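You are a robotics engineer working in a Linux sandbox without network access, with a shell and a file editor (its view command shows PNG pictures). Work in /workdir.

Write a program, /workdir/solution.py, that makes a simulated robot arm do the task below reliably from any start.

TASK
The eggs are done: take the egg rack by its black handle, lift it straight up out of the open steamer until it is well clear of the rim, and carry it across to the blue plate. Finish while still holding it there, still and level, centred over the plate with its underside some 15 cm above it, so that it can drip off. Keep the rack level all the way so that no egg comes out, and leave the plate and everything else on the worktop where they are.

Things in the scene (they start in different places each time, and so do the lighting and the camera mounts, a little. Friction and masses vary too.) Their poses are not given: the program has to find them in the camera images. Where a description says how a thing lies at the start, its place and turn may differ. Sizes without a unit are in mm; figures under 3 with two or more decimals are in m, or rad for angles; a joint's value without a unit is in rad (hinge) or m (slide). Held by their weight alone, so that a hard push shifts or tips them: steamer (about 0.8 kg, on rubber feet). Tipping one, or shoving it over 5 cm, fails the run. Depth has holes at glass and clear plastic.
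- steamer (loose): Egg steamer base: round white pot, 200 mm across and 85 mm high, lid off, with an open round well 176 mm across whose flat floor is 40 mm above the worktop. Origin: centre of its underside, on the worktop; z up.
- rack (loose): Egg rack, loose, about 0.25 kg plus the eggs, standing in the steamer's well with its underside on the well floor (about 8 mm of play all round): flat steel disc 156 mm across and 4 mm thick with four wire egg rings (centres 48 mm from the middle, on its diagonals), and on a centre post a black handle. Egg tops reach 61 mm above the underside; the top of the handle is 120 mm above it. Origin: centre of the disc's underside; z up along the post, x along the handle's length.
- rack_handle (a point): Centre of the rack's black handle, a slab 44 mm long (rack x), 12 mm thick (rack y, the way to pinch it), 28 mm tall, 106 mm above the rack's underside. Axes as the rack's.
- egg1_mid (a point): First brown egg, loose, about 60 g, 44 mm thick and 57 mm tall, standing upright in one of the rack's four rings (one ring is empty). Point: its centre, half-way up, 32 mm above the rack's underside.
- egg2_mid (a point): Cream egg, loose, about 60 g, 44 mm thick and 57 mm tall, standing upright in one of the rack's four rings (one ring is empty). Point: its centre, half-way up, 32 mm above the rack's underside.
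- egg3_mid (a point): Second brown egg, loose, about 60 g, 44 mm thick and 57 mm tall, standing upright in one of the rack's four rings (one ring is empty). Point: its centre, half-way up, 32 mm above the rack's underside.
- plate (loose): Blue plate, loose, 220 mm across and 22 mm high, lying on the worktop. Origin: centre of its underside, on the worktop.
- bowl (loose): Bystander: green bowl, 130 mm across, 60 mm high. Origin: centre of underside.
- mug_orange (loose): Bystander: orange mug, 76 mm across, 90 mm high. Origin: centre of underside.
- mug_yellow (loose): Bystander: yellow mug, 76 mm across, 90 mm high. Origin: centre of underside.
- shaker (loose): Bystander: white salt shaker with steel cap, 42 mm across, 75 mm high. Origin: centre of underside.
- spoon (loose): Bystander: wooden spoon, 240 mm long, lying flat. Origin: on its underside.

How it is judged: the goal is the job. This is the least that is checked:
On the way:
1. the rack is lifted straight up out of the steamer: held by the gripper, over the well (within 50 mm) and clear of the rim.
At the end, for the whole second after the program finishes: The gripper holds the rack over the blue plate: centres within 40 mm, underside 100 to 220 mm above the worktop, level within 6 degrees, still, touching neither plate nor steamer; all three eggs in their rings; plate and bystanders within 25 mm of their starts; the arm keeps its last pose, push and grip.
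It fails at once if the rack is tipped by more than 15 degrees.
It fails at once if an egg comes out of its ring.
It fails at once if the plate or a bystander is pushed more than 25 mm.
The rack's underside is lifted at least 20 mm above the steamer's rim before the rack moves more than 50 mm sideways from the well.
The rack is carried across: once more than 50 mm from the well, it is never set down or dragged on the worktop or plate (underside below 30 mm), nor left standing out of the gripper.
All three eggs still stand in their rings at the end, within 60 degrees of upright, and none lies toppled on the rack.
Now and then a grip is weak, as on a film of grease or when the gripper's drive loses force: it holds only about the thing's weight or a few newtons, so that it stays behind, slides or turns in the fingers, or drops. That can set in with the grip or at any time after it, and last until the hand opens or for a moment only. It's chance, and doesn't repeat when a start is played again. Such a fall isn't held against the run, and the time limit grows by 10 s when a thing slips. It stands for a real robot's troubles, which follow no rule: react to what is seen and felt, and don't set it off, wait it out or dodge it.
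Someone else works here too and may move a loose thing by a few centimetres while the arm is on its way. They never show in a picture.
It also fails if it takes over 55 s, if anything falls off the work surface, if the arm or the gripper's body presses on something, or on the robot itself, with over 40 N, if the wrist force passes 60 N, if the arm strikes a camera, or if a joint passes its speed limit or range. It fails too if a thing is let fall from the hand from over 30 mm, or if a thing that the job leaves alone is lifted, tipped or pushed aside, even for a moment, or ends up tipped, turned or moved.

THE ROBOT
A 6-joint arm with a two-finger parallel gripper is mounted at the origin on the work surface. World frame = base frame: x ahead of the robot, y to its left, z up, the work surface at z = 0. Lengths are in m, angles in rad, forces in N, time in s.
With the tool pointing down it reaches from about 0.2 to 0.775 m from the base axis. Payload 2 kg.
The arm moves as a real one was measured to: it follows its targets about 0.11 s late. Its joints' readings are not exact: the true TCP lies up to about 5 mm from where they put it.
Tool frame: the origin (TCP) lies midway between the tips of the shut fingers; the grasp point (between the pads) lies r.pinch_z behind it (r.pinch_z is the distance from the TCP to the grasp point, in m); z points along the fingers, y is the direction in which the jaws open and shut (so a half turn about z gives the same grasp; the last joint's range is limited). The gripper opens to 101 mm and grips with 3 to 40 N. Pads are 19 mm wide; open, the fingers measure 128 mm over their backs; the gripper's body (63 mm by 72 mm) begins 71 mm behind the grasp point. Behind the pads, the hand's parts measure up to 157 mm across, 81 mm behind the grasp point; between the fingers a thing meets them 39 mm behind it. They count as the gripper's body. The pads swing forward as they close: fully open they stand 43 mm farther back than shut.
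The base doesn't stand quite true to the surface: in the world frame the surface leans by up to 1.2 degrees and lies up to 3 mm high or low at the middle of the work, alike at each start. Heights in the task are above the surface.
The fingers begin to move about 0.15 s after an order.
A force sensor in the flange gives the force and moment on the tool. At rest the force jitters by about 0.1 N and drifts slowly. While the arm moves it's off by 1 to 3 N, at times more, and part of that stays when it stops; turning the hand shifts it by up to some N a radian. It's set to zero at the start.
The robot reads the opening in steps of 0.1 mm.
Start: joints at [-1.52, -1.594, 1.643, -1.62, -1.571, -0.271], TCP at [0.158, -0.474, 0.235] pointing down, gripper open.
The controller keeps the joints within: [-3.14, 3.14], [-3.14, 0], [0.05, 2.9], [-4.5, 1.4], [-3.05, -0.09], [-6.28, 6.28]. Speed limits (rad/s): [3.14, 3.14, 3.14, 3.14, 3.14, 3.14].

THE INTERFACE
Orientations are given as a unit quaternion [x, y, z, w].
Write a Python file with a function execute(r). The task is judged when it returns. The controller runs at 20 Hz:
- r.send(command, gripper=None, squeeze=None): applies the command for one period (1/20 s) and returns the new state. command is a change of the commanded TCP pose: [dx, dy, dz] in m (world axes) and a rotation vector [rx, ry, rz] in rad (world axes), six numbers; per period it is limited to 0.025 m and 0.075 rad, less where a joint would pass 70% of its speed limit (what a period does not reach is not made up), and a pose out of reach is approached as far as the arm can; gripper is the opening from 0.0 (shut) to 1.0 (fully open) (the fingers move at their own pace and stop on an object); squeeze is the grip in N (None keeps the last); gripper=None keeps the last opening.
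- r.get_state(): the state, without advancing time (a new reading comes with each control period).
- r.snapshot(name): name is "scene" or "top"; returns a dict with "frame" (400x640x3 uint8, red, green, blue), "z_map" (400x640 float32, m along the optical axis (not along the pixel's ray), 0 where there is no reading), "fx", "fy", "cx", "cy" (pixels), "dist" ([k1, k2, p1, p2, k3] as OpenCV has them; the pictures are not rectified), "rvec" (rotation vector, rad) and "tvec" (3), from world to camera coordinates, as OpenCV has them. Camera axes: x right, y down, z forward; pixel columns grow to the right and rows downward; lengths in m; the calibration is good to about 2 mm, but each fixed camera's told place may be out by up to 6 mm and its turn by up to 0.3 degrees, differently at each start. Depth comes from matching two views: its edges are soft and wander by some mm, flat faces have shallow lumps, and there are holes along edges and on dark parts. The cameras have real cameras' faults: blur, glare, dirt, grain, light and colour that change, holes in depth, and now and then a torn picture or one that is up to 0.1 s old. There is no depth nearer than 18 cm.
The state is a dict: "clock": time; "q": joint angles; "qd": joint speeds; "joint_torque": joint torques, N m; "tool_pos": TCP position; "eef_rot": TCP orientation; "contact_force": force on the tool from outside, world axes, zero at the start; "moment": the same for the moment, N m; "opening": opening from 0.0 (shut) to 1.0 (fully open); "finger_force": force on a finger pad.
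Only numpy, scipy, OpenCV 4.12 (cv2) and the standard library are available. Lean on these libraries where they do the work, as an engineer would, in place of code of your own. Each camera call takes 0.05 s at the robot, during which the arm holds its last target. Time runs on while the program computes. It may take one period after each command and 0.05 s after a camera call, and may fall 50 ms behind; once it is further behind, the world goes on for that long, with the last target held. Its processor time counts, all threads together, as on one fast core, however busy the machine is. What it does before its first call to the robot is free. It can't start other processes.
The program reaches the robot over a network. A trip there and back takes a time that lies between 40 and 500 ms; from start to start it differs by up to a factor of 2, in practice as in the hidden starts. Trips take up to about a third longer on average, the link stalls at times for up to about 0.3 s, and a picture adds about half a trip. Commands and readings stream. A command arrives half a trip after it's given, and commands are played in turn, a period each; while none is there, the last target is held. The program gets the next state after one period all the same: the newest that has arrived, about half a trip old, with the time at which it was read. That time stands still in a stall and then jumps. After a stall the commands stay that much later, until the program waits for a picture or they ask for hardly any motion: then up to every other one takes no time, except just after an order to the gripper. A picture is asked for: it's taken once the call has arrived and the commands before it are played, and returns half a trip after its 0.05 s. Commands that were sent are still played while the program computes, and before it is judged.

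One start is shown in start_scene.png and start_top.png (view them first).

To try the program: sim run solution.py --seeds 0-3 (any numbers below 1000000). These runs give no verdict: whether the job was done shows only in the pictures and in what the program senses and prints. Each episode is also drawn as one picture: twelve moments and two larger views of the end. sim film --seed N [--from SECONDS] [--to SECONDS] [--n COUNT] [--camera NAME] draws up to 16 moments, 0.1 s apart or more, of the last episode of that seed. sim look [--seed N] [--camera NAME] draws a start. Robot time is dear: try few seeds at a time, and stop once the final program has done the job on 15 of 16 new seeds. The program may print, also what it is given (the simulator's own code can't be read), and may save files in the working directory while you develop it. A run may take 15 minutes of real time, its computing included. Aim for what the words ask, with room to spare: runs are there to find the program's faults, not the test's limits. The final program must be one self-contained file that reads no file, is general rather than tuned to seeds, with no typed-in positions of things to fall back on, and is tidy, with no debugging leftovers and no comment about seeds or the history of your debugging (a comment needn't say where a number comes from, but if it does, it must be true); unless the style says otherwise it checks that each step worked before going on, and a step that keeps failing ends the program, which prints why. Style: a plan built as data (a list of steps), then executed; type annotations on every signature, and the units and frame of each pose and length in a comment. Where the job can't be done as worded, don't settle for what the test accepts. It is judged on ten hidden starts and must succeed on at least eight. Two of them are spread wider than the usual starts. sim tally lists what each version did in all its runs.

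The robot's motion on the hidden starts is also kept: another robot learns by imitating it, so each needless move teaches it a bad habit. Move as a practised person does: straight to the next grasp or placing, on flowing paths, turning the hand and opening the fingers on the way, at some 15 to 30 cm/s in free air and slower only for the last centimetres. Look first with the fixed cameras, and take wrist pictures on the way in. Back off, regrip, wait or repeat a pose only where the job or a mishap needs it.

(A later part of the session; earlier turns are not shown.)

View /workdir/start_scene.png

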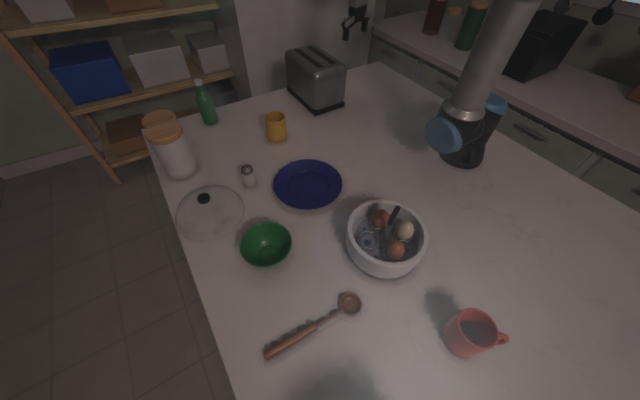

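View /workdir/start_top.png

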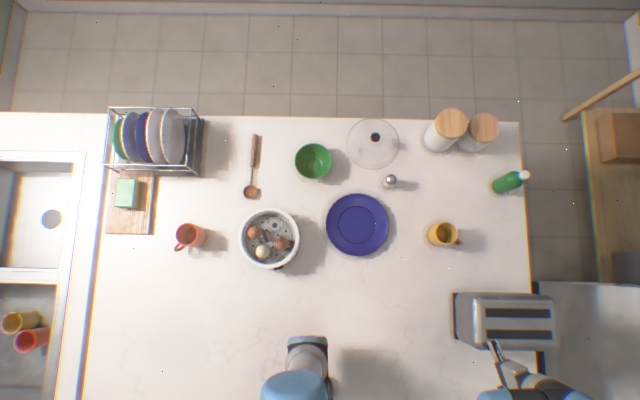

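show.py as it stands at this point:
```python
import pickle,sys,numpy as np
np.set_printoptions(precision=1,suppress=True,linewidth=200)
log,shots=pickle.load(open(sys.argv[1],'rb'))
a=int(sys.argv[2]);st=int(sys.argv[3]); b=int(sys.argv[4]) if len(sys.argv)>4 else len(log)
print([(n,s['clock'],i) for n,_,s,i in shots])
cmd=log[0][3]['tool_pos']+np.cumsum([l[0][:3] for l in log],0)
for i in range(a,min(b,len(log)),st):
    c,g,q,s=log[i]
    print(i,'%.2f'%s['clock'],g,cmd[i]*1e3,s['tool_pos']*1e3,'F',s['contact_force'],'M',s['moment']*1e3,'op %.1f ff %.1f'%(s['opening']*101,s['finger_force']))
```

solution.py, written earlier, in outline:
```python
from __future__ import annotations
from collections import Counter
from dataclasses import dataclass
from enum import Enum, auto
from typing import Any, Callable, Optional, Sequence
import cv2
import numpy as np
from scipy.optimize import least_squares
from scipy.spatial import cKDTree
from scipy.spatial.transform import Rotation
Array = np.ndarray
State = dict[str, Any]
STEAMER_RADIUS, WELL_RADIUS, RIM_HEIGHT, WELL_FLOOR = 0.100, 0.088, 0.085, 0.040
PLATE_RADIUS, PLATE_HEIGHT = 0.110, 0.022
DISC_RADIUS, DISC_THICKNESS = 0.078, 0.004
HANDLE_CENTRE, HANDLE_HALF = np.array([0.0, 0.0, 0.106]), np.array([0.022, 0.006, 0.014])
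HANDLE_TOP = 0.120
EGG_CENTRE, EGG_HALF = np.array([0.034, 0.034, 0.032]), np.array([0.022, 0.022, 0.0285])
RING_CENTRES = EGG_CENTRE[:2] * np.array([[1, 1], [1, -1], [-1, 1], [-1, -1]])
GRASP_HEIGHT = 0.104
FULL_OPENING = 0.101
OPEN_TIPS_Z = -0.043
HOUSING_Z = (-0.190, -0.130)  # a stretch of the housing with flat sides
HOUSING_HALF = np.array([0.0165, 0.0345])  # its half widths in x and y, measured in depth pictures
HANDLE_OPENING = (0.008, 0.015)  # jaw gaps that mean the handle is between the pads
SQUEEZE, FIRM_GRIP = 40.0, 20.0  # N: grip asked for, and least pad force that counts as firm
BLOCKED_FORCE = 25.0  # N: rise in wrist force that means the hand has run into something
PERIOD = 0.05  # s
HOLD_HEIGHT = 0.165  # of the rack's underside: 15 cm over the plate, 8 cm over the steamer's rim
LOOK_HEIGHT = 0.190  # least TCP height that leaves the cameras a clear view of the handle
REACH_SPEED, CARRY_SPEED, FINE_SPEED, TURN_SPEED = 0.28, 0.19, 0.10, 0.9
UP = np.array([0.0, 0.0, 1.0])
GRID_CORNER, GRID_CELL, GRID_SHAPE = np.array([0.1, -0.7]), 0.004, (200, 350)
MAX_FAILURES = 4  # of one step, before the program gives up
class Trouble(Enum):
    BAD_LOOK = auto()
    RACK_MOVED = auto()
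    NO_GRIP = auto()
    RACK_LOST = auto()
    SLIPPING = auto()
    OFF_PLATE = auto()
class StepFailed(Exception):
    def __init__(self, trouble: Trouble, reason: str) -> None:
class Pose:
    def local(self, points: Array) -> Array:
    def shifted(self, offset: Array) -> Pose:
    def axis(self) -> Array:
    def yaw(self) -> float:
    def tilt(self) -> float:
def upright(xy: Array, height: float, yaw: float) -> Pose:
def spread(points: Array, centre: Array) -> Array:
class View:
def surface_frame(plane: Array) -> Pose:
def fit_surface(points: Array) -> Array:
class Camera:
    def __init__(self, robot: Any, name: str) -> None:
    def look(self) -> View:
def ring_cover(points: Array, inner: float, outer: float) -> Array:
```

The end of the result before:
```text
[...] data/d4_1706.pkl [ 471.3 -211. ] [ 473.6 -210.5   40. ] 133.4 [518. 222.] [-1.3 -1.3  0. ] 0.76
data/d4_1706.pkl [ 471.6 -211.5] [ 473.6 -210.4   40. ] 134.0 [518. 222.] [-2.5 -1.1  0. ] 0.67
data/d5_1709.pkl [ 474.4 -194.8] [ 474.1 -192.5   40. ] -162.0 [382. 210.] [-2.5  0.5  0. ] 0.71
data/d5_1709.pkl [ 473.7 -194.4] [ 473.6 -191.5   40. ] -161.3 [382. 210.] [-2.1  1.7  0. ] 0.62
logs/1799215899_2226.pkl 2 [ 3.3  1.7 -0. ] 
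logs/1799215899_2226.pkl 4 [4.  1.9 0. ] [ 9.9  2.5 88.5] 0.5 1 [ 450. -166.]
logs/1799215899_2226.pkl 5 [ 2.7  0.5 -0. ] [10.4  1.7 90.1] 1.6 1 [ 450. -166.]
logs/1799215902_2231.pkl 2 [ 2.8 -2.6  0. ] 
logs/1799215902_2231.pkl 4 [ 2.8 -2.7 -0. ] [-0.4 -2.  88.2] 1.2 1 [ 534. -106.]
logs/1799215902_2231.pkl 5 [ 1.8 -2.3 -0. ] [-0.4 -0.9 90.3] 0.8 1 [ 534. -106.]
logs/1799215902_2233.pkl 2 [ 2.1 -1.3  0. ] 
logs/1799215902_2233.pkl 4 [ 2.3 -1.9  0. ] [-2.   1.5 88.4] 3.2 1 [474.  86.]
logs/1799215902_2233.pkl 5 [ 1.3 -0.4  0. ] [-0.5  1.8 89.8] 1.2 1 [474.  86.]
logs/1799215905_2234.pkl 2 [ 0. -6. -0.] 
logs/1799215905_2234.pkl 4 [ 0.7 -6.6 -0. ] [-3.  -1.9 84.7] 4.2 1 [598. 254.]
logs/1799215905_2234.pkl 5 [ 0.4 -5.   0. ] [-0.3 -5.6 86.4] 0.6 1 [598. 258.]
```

```bash
cd /workdir; mkdir -p old; mv logs/* old/; cat solution.py rec.py > dbg.py; sim run dbg.py --seeds 4-9
```

```text
seed 4: ran (13.89 s, 0.38 s of it while the program computed)
  peaks (forces smoothed over 0.04 s; joint_speed as a share of its limit): {'wrist_N': 5.27, 'joint_speed': 0.2}
  printed:
    5.2 s, lift and carry the rack: the rack has slipped out of the fingers.
    Holding the rack 7 mm from the plate's centre, 165 mm above the worktop, 0.7 deg from level.
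    log logs/1799216388_6595.pkl
seed 5: ran (8.85 s, 0.23 s of it while the program computed)
  peaks (forces smoothed over 0.04 s; joint_speed as a share of its limit): {'wrist_N': 4.96, 'joint_speed': 0.28}
  printed:
    Holding the rack 3 mm from the plate's centre, 164 mm above the worktop, 0.6 deg from level.
    log logs/1799216355_6597.pkl
seed 6: ran (9.83 s, 0.24 s of it while the program computed)
  peaks (forces smoothed over 0.04 s; joint_speed as a share of its limit): {'wrist_N': 5.6, 'joint_speed': 0.25}
  printed:
    Holding the rack 1 mm from the plate's centre, 166 mm above the worktop, 0.6 deg from level.
    log logs/1799216359_6600.pkl
seed 7: ran (9.56 s, 0.23 s of it while the program computed)
  peaks (forces smoothed over 0.04 s; joint_speed as a share of its limit): {'wrist_N': 6.0, 'joint_speed': 0.26}
  printed:
    Holding the rack 3 mm from the plate's centre, 166 mm above the worktop, 2.3 deg from level.
    log logs/1799216357_6601.pkl
seed 8: ran (10.67 s, 0.24 s of it while the program computed)
  peaks (forces smoothed over 0.04 s; joint_speed as a share of its limit): {'wrist_N': 5.18, 'joint_speed': 0.27}
  printed:
    Holding the rack 2 mm from the plate's centre, 164 mm above the worktop, 1.0 deg from level.
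    log logs/1799216390_7405.pkl
seed 9: ran (10.29 s, 0.24 s of it while the program computed)
  peaks (forces smoothed over 0.04 s; joint_speed as a share of its limit): {'wrist_N': 5.2, 'joint_speed': 0.27}
  printed:
    Holding the rack 10 mm from the plate's centre, 166 mm above the worktop, 1.6 deg from level.
    log logs/1799216393_7463.pkl
seed 4 drawn, picture: /workdir/pics/film_16_4.png
seed 5 drawn, picture: /workdir/pics/film_16_5.png
seed 6 drawn, picture: /workdir/pics/film_16_6.png
seed 7 drawn, picture: /workdir/pics/film_16_7.png
seed 8 drawn, picture: /workdir/pics/film_16_8.png
seed 9 drawn, picture: /workdir/pics/film_16_9.png
6 run
```

View /workdir/pics/film_16_4.png

```bash
cd /workdir; python3 show.py logs/*6595.pkl 34 2 170
cat > t3.py <<'E'
from solution import *
import pickle,glob,sys
np.set_printoptions(precision=1,suppress=True)
class Fake:
    pinch_z=.015
    def __init__(s,shots,st): s.sh=shots;s.st=st
    def snapshot(s,n): return s.sh[n]
    def get_state(s): return s.st
for f in sys.argv[1:]:
    log,shots=pickle.load(open(f,'rb'))
    F=Fake({n:s for n,s,_,_ in shots[:2]},shots[0][2]);j=Job(F);j.survey();print(f,j.rack.pos*1e3,'%.1f'%np.degrees(j.rack.yaw),j.plate*1e3)
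    for k in range(2,len(shots)):
        if shots[k][0]!='scene':continue
        F.sh['scene']=shots[k][1];F.st=shots[k][2];v=j.scene.look();T=j.arm.target=j.arm.measured()
        o=find_hand_offset(v,T); print('  ',k,None if o is None else T.rot.inv().apply(o)*1e3,end=' ')
        if o is not None: v=View(v.points-o,v.colours)
        if F.st['opening']>.5:
            R=fit_rack(v.points,j.rack.shifted(np.append(find_steamer(v)-j.steamer,0)),(0,-.35,.35),True)
        else: R=j.see_held_rack(v)
        if R: print(T.local(R.pos)*1e3,np.degrees((j.rack_for(T).rot.inv()*R.rot).as_rotvec()) if np.cos(R.yaw-T.yaw)>0 else 'yaw %.1f'%(np.degrees(R.yaw-T.yaw)%360-180),count_empty_rings(v.points,R),find_plate(v)*1e3,end='')
        print()
E
python3 t3.py logs/*
```

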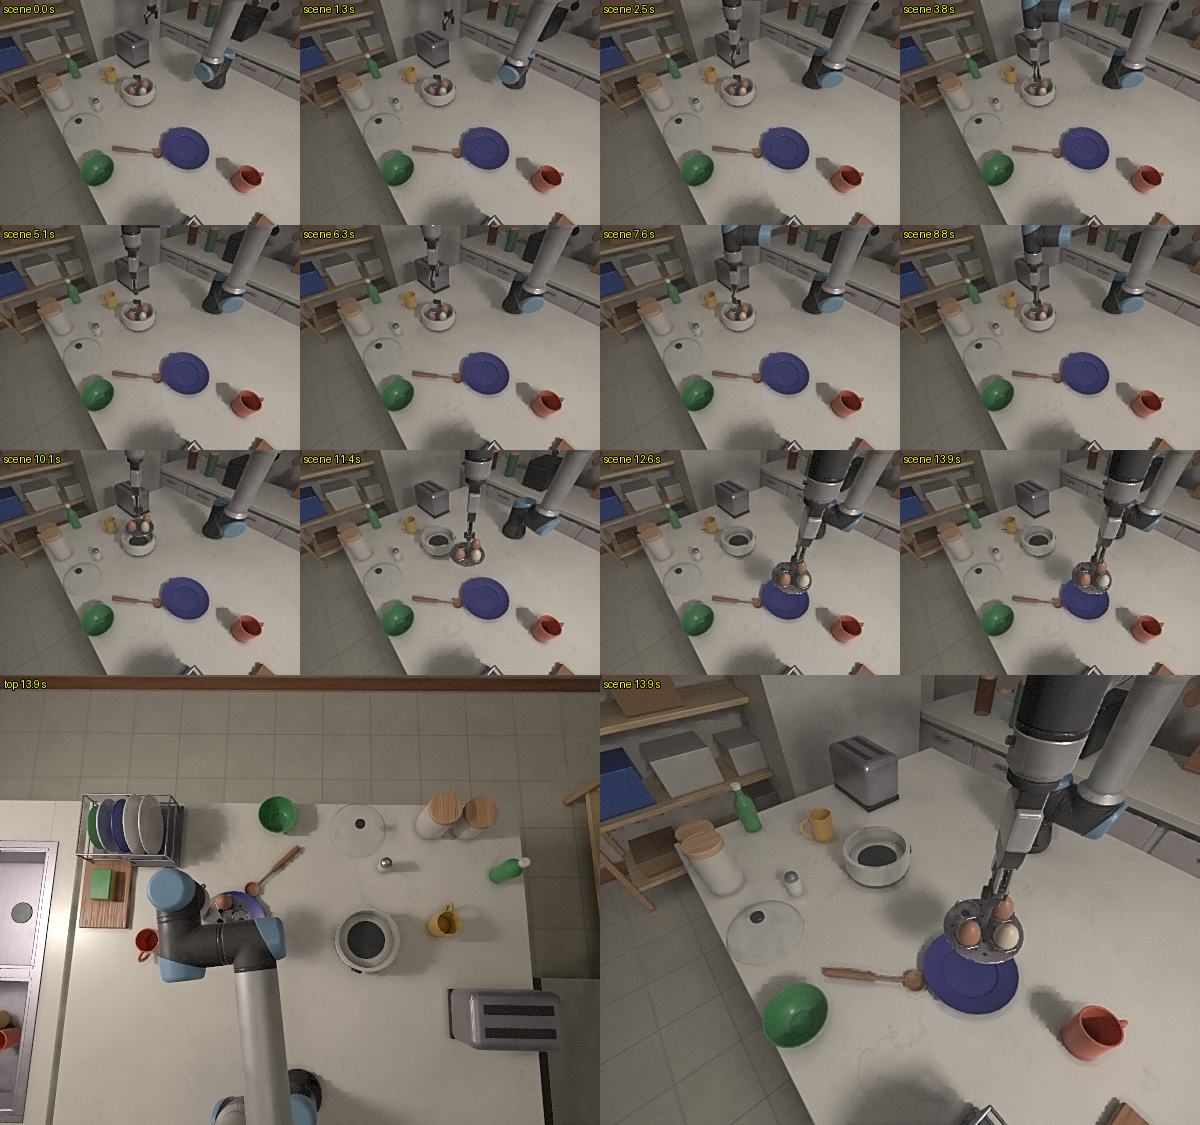

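```text
[('top', 0.1333, 0), ('scene', 0.3, 0), ('scene', 3.1, 49), ('scene', 6.5083, 112), ('scene', 7.8083, 133), ('scene', 12.55, 223)]
34 2.23 None [ 456.1 -227.9  217.4] [ 419.8 -258.5  231.5] F [ 1.4 -1.1  0.7] M [-40.5 -53.9  -2.3] op 101.0 ff 0.0
36 2.33 None [ 468.2 -217.5  195.7] [ 440.4 -241.6  226.7] F [ 1.4 -0.4  1.9] M [-44.  -84.8   5.4] op 101.0 ff 0.0
38 2.43 None [ 472.6 -213.6  170.6] [ 459.  -226.1  211.6] F [ 2.7 -1.1  0.9] M [  21.  -156.    10.5] op 101.0 ff 0.0
40 2.52 None [ 473.  -213.   148.6] [ 468.4 -217.9  191.2] F [ 2.3 -0.6  0.9] M [  43.7 -162.9    0.3] op 101.0 ff 0.0
42 2.63 None [ 473.1 -212.7  133.2] [ 472.4 -214.   165.2] F [ 1.8 -1.2  1.2] M [-37.8 -91.6  19.6] op 101.0 ff 0.0
44 2.73 None [ 473.2 -212.6  124.7] [ 472.9 -213.   146.6] F [ 1.3 -0.1 -0.1] M [-31.6 -19.2  -3.8] op 101.0 ff 0.0
46 2.83 None [ 473.2 -212.5  121.7] [ 473.  -212.6  132.4] F [ 2.4 -0.6  0.6] M [-38.7 -39.1   4.7] op 101.0 ff 0.0
48 2.93 None [ 473.2 -212.5  121.3] [ 473.  -212.4  124.4] F [ 1.7 -0.1 -0.1] M [-52.1 -44.3  -0.9] op 101.0 ff 0.0
50 3.26 None [ 473.3 -212.6  121.3] [ 473.2 -212.5  121.3] F [ 2.1 -1.4  0.3] M [-69.3 -25.6  13. ] op 101.0 ff 0.0
52 3.35 None [ 473.9 -213.   121.2] [ 473.2 -212.5  121.3] F [ 1.9 -0.8  0.8] M [-63.  -18.6   0.3] op 101.0 ff 0.0
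54 3.45 None [ 474.5 -213.5  121.2] [ 473.4 -212.7  121.3] F [ 3.3 -1.6  0.6] M [-68.7 -43.3  21.7] op 97.3 ff 0.0
56 3.55 None [ 474.6 -213.5  121.2] [ 474.  -213.1  121.3] F [ 2.4 -0.8  0.2] M [-64.4 -60.2   4.1] op 88.6 ff 0.0
58 3.65 None [ 474.6 -213.5  121.2] [ 474.5 -213.5  121.3] F [ 2.9 -0.4 -0.4] M [-47.7 -78.3   4.2] op 76.6 ff 0.0
60 3.75 None [ 474.6 -213.5  121.2] [ 474.5 -213.5  121.2] F [ 2.8 -0.4  0.3] M [-46.9 -60.    1.5] op 61.6 ff 0.0
62 3.85 None [ 474.6 -213.5  121.2] [ 474.6 -213.5  121.2] F [ 2.6 -0.3  0.1] M [-51.4 -60.5  -7.5] op 44.2 ff 0.0
64 3.95 None [ 474.6 -213.5  121.2] [ 474.6 -213.5  121.2] F [ 2.5 -0.3 -0. ] M [-52.8 -58.5  -1.8] op 30.2 ff 0.0
66 3.97 None [ 474.6 -213.5  121.2] [ 474.6 -213.5  121.3] F [ 2.6 -0.3 -0. ] M [-45.4 -64.5  -0.7] op 28.1 ff 0.0
68 3.97 None [ 474.6 -213.5  121.2] [ 474.6 -213.5  121.3] F [ 2.6 -0.3 -0. ] M [-45.4 -64.5  -0.7] op 28.1 ff 0.0
70 4.25 None [ 474.6 -213.5  121.3] [ 474.8 -213.6  121.5] F [ 2.5 -0.1  4.4] M [228.5 -49.9   7.8] op 11.1 ff 35.2
72 4.35 None [ 474.6 -213.5  122.2] [ 474.7 -213.6  121.5] F [ 3.  -0.8  2. ] M [  16.2 -292.2   -2.9] op 11.4 ff 22.9
74 4.45 None [ 474.5 -213.6  125.9] [ 474.7 -213.6  121.5] F [ 3.6 -1.1  0.2] M [-111.6 -417.2   -6.8] op 11.4 ff 20.4
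76 4.55 None [ 474.5 -213.7  134.1] [ 474.5 -213.5  122. ] F [ 2.9 -0.4 -2.1] M [   4.1 -183.3   -6.3] op 11.4 ff 19.7
78 4.65 None [ 474.4 -214.   147. ] [ 474.4 -213.5  125.1] F [ 3.2 -0.7 -2.2] M [  -6.9 -106.8    0.3] op 11.4 ff 17.3
80 4.75 None [ 474.3 -214.3  163.6] [ 474.3 -213.6  132.1] F [ 2.9 -1.6 -1.2] M [-41.7 -66.8   3.7] op 11.3 ff 17.6
82 4.86 None [ 474.2 -214.6  182. ] [ 474.3 -213.8  144.9] F [ 3.4 -0.1 -0.7] M [-54.4 -75.6  -7.8] op 10.7 ff 17.6
84 4.96 None [ 474.1 -214.8  200.7] [ 474.3 -214.2  160.8] F [ 1.4 -1.4 -0.5] M [-90.7 -49.3  16.6] op 0.5 ff 0.0
86 5.05 None [ 474.  -214.9  214.6] [ 474.3 -214.6  177.3] F [ 2.6  0.4 -1.3] M [-64.2 -56.4  -0.2] op -0.0 ff 0.0
88 5.16 None [ 474.  -214.9  220.5] [ 474.3 -214.9  197.2] F [ 2.7 -0.5 -0.6] M [-76.6 -56.4   8.8] op -0.0 ff 0.0
90 5.25 1.0 [ 474.  -214.9  221. ] [ 474.3 -215.1  210.7] F [ 2.7 -1.1  0.1] M [-62.9 -33.3  11.5] op -0.0 ff 0.0
92 5.35 None [ 474.  -214.9  221. ] [ 474.2 -215.1  218.6] F [ 1.5 -1.3 -0.6] M [-59.5 -48.5  10.7] op -0.0 ff 0.0
94 5.45 None [ 474.  -214.9  221. ] [ 474.1 -215.   220.7] F [ 2.2 -0.3 -0.6] M [-45.1 -58.9   8.2] op -0.0 ff 0.0
96 5.55 None [ 474.  -214.9  221. ] [ 474.  -214.9  221. ] F [ 2.4 -0.6 -0. ] M [-50.4 -57.4  -5.5] op 8.2 ff 0.0
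98 5.65 None [ 474.  -214.9  221. ] [ 474.  -214.9  221. ] F [ 2.6 -0.4 -0.5] M [-44.  -61.4   5.5] op 20.9 ff 0.0
100 5.75 None [ 474.  -214.9  221. ] [ 474.  -214.9  221.1] F [ 2.3 -0.4 -0.4] M [-42.8 -52.1  -3.4] op 33.7 ff 0.0
102 5.86 None [ 474.  -214.9  221. ] [ 474.  -214.9  221.1] F [ 2.2 -0.5 -0.3] M [-44.7 -52.1   2.2] op 47.5 ff 0.0
104 5.95 None [ 474.  -214.9  221. ] [ 474.  -214.9  221.1] F [ 2.2 -0.4 -0.2] M [-36.9 -55.5  -0.5] op 59.2 ff 0.0
106 6.05 None [ 474.  -214.9  221. ] [ 474.  -214.9  221. ] F [ 2.4 -0.4 -0. ] M [-37.  -49.8  -7.8] op 71.8 ff 0.0
108 6.15 None [ 474.  -214.9  221. ] [ 474.  -214.9  221.1] F [ 2.5 -0.3 -0.5] M [-45.2 -58.6  -4.7] op 84.3 ff 0.0
110 6.25 None [ 474.  -214.9  221. ] [ 474.  -214.9  221. ] F [ 2.3 -0.6 -0.5] M [-50.1 -57.7  -7.5] op 94.3 ff 0.0
112 6.64 None [ 473.9 -214.9  221. ] [ 474.  -214.9  221. ] F [ 2.2 -0.5 -0.3] M [-53.2 -50.9  -3.4] op 101.0 ff 0.0
114 6.74 None [ 473.6 -215.3  219.9] [ 474.  -214.9  221.1] F [ 2.2 -0.5 -0.1] M [-44.5 -63.2  -2.8] op 101.0 ff 0.0
116 6.84 None [ 473.1 -215.7  215. ] [ 473.9 -215.1  220.8] F [ 2.8 -0.4 -0.1] M [-40.  -72.5  -1.7] op 101.0 ff 0.0
118 6.94 None [ 472.8 -215.9  204.1] [ 473.5 -215.4  218.8] F [ 2.7 -0.6  1.1] M [-51.8 -53.3   7.1] op 101.0 ff 0.0
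120 7.04 None [ 472.6 -215.9  186.9] [ 473.2 -215.8  212.8] F [ 1.9 -1.   1.4] M [-55.4 -19.9  -1.3] op 101.0 ff 0.0
122 7.14 None [ 472.5 -215.6  165.9] [ 473.  -216.   200.9] F [ 3.  -1.4  0.5] M [-61.4 -55.2   6.2] op 101.0 ff 0.0
124 7.24 None [ 472.6 -215.3  146.3] [ 472.8 -216.   183.1] F [ 1.7 -1.3  0.7] M [-60.7 -37.1   5.6] op 101.0 ff 0.0
126 7.35 None [ 472.7 -215.1  132.1] [ 472.7 -215.7  161.1] F [ 2.7 -1.1  0.3] M [-47.7 -29.    0.4] op 101.0 ff 0.0
128 7.44 None [ 472.8 -214.9  124.4] [ 472.7 -215.3  144.4] F [ 1.2 -0.9 -0.7] M [-73.8 -37.8   1.7] op 101.0 ff 0.0
130 7.54 None [ 472.8 -214.9  121.6] [ 472.6 -215.   131.4] F [ 2.8 -1.  -0.3] M [-57.6 -46.6  -5.2] op 101.0 ff 0.0
132 7.64 None [ 472.8 -214.9  121.2] [ 472.6 -214.8  124.4] F [ 1.7 -0.1 -0.1] M [-56.4 -34.3   4. ] op 101.0 ff 0.0
134 7.97 None [ 472.8 -214.8  121.2] [ 472.8 -214.9  121.2] F [ 3.1 -0.3 -0.6] M [-47.9 -76.6   0.9] op 101.0 ff 0.0
136 8.07 None [ 473.2 -214.3  121.2] [ 472.8 -214.9  121.2] F [ 3.  -0.5 -0.5] M [-50.7 -89.3 -18.5] op 101.0 ff 0.0
138 8.18 None [ 473.5 -213.8  121.2] [ 472.9 -214.7  121.2] F [ 2.9 -0.7 -0.5] M [-59.5 -80.4   1.4] op 97.3 ff 0.0
140 8.28 None [ 473.6 -213.8  121.2] [ 473.3 -214.2  121.2] F [3.  0.1 0. ] M [-37.4 -72.8  -6.1] op 88.5 ff 0.0
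142 8.38 None [ 473.6 -213.8  121.2] [ 473.5 -213.9  121.2] F [ 2.7 -0.1 -0.1] M [-36.4 -68.4   1.9] op 76.5 ff 0.0
144 8.47 None [ 473.6 -213.8  121.2] [ 473.6 -213.8  121.2] F [ 2.6 -0.1 -0.1] M [-40.  -59.5   1. ] op 61.6 ff 0.0
146 8.57 None [ 473.6 -213.8  121.2] [ 473.6 -213.8  121.3] F [ 2.6 -0.2 -0.2] M [-28.4 -64.   -6.5] op 44.2 ff 0.0
148 8.68 None [ 473.6 -213.8  121.2] [ 473.6 -213.8  121.2] F [ 2.4 -0.3 -0.1] M [-42.3 -66.   -7. ] op 30.2 ff 0.0
150 8.78 None [ 473.6 -213.8  121.2] [ 473.6 -213.8  121.2] F [ 2.7 -0.3 -0.1] M [-43.6 -67.5   1.2] op 17.6 ff 0.0
152 8.88 None [ 473.6 -213.8  121.2] [ 473.7 -213.9  121.5] F [ 2.4 -1.   2.9] M [106.3 -45.7  15.6] op 11.1 ff 35.1
154 8.97 None [ 473.6 -213.8  121.5] [ 473.7 -213.9  121.5] F [ 2.2 -1.   3.3] M [126.5  -4.3  40.3] op 11.1 ff 35.1
156 9.07 None [ 473.6 -213.8  123.6] [ 473.7 -213.8  121.5] F [ 3.1 -1.6  1. ] M [ -39.  -263.4   27.1] op 11.1 ff 34.9
158 9.18 None [ 473.5 -213.9  129.4] [ 473.4 -213.6  121.8] F [ 2.1 -0.8 -4.2] M [-117.2  -17.1   -1.6] op 11.1 ff 34.6
160 9.28 None [ 473.5 -214.1  140. ] [ 473.2 -213.6  124.4] F [ 2.5 -1.8 -5.3] M [-102.3  -45.6    6.9] op 11.1 ff 34.6
162 9.38 None [ 473.4 -214.4  155. ] [ 473.2 -213.7  131. ] F [ 2.4 -0.8 -5. ] M [-90.4 -53.    9. ] op 11.1 ff 34.6
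164 9.47 None [ 473.3 -214.7  172.8] [ 473.2 -213.9  142.3] F [ 3.4 -0.3 -4. ] M [-78.9 -58.8   5.5] op 11.1 ff 34.6
166 9.57 None [ 473.2 -215.   191.4] [ 473.2 -214.3  157.7] F [ 2.7 -1.6 -3.9] M [-112.4  -73.5   16.7] op 11.1 ff 34.6
168 9.68 None [ 473.1 -214.2  210.1] [ 473.2 -214.6  175.4] F [ 2.7 -1.3 -3.9] M [-94.5 -59.3  22.2] op 11.1 ff 34.6
logs/1799216355_6597.pkl [ 473.4 -191.1   40. ] -160.2 [382. 206.]
   2 [ 3.2 -1.6 -0. ] [-3.7  1.7 87.7] yaw 0.1 1 [374. 198.]
   3 [ 2.   1.6 -0. ] [ 0.9 -0.4 89.9] [-0.1 -0.3 -0.1] 1 [378. 206.]
logs/1799216357_6601.pkl [484.  174.1  40. ] -169.9 [ 450. -142.]
   2 [-0.8 -0.3 -0. ] [ 0.1  0.8 87.8] yaw 0.6 1 [ 446. -146.]
   3 [-3.2 -2.   0. ] [ 0.2  4.4 86.9] [-2.4  1.6 -0.1] 1 [ 446. -146.]
logs/1799216359_6600.pkl [501.9 170.9  40. ] 111.0 [ 546. -202.]
   2 [ 0.  -0.7  0. ] [ 0.6  1.1 87.6] yaw 0.2 0 [ 546. -202.]
   3 [-1.5 -0.6  0. ] [ 1.3 -0.  88.1] [-0.1 -0.7 -1. ] 1 [ 546. -206.]
logs/1799216388_6595.pkl [ 474.  -210.2   40. ] 133.5 [518. 222.]
   2 [-2.   1.6  0. ] [ 1.8 -0.3 87.3] yaw 1.8 1 [514. 214.]
   3 [-1.6  1.2  0. ] [ -1.2   2.4 188.1] yaw -0.5 1 [514. 214.]
   4 [-1.8  2.2  0. ] [ 0.  -1.6 87.6] yaw 0.6 1 [514. 214.]
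   5 [ 0.6  2.7 -0. ] [-2.8  0.  88.8] [-0.2  0.6  0.1] 1 [514. 218.]
logs/1799216390_7405.pkl [483.4 234.2  40. ] 156.7 [ 446. -178.]
   2 [ 6.1 -0.3  0. ] [-6.8  0.3 87.9] yaw 1.0 1 [ 438. -182.]
   3 [ 2.5 -0.8  0. ] [ 2.6  2.6 89.2] [-0.9 -0.5  1.1] 1 [ 442. -182.]
logs/1799216393_7463.pkl [483.3 185.6  40. ] 53.3 [ 510. -258.]
   2 [4.  1.5 0. ] [-4.6 -0.  88. ] [-0.  -0.  -0.1] 1 [ 498. -270.]
   3 [2.7 1.5 0. ] [-2.7  0.7 87.8] [-1.3  1.5  0.2] 1 [ 502. -266.]
```

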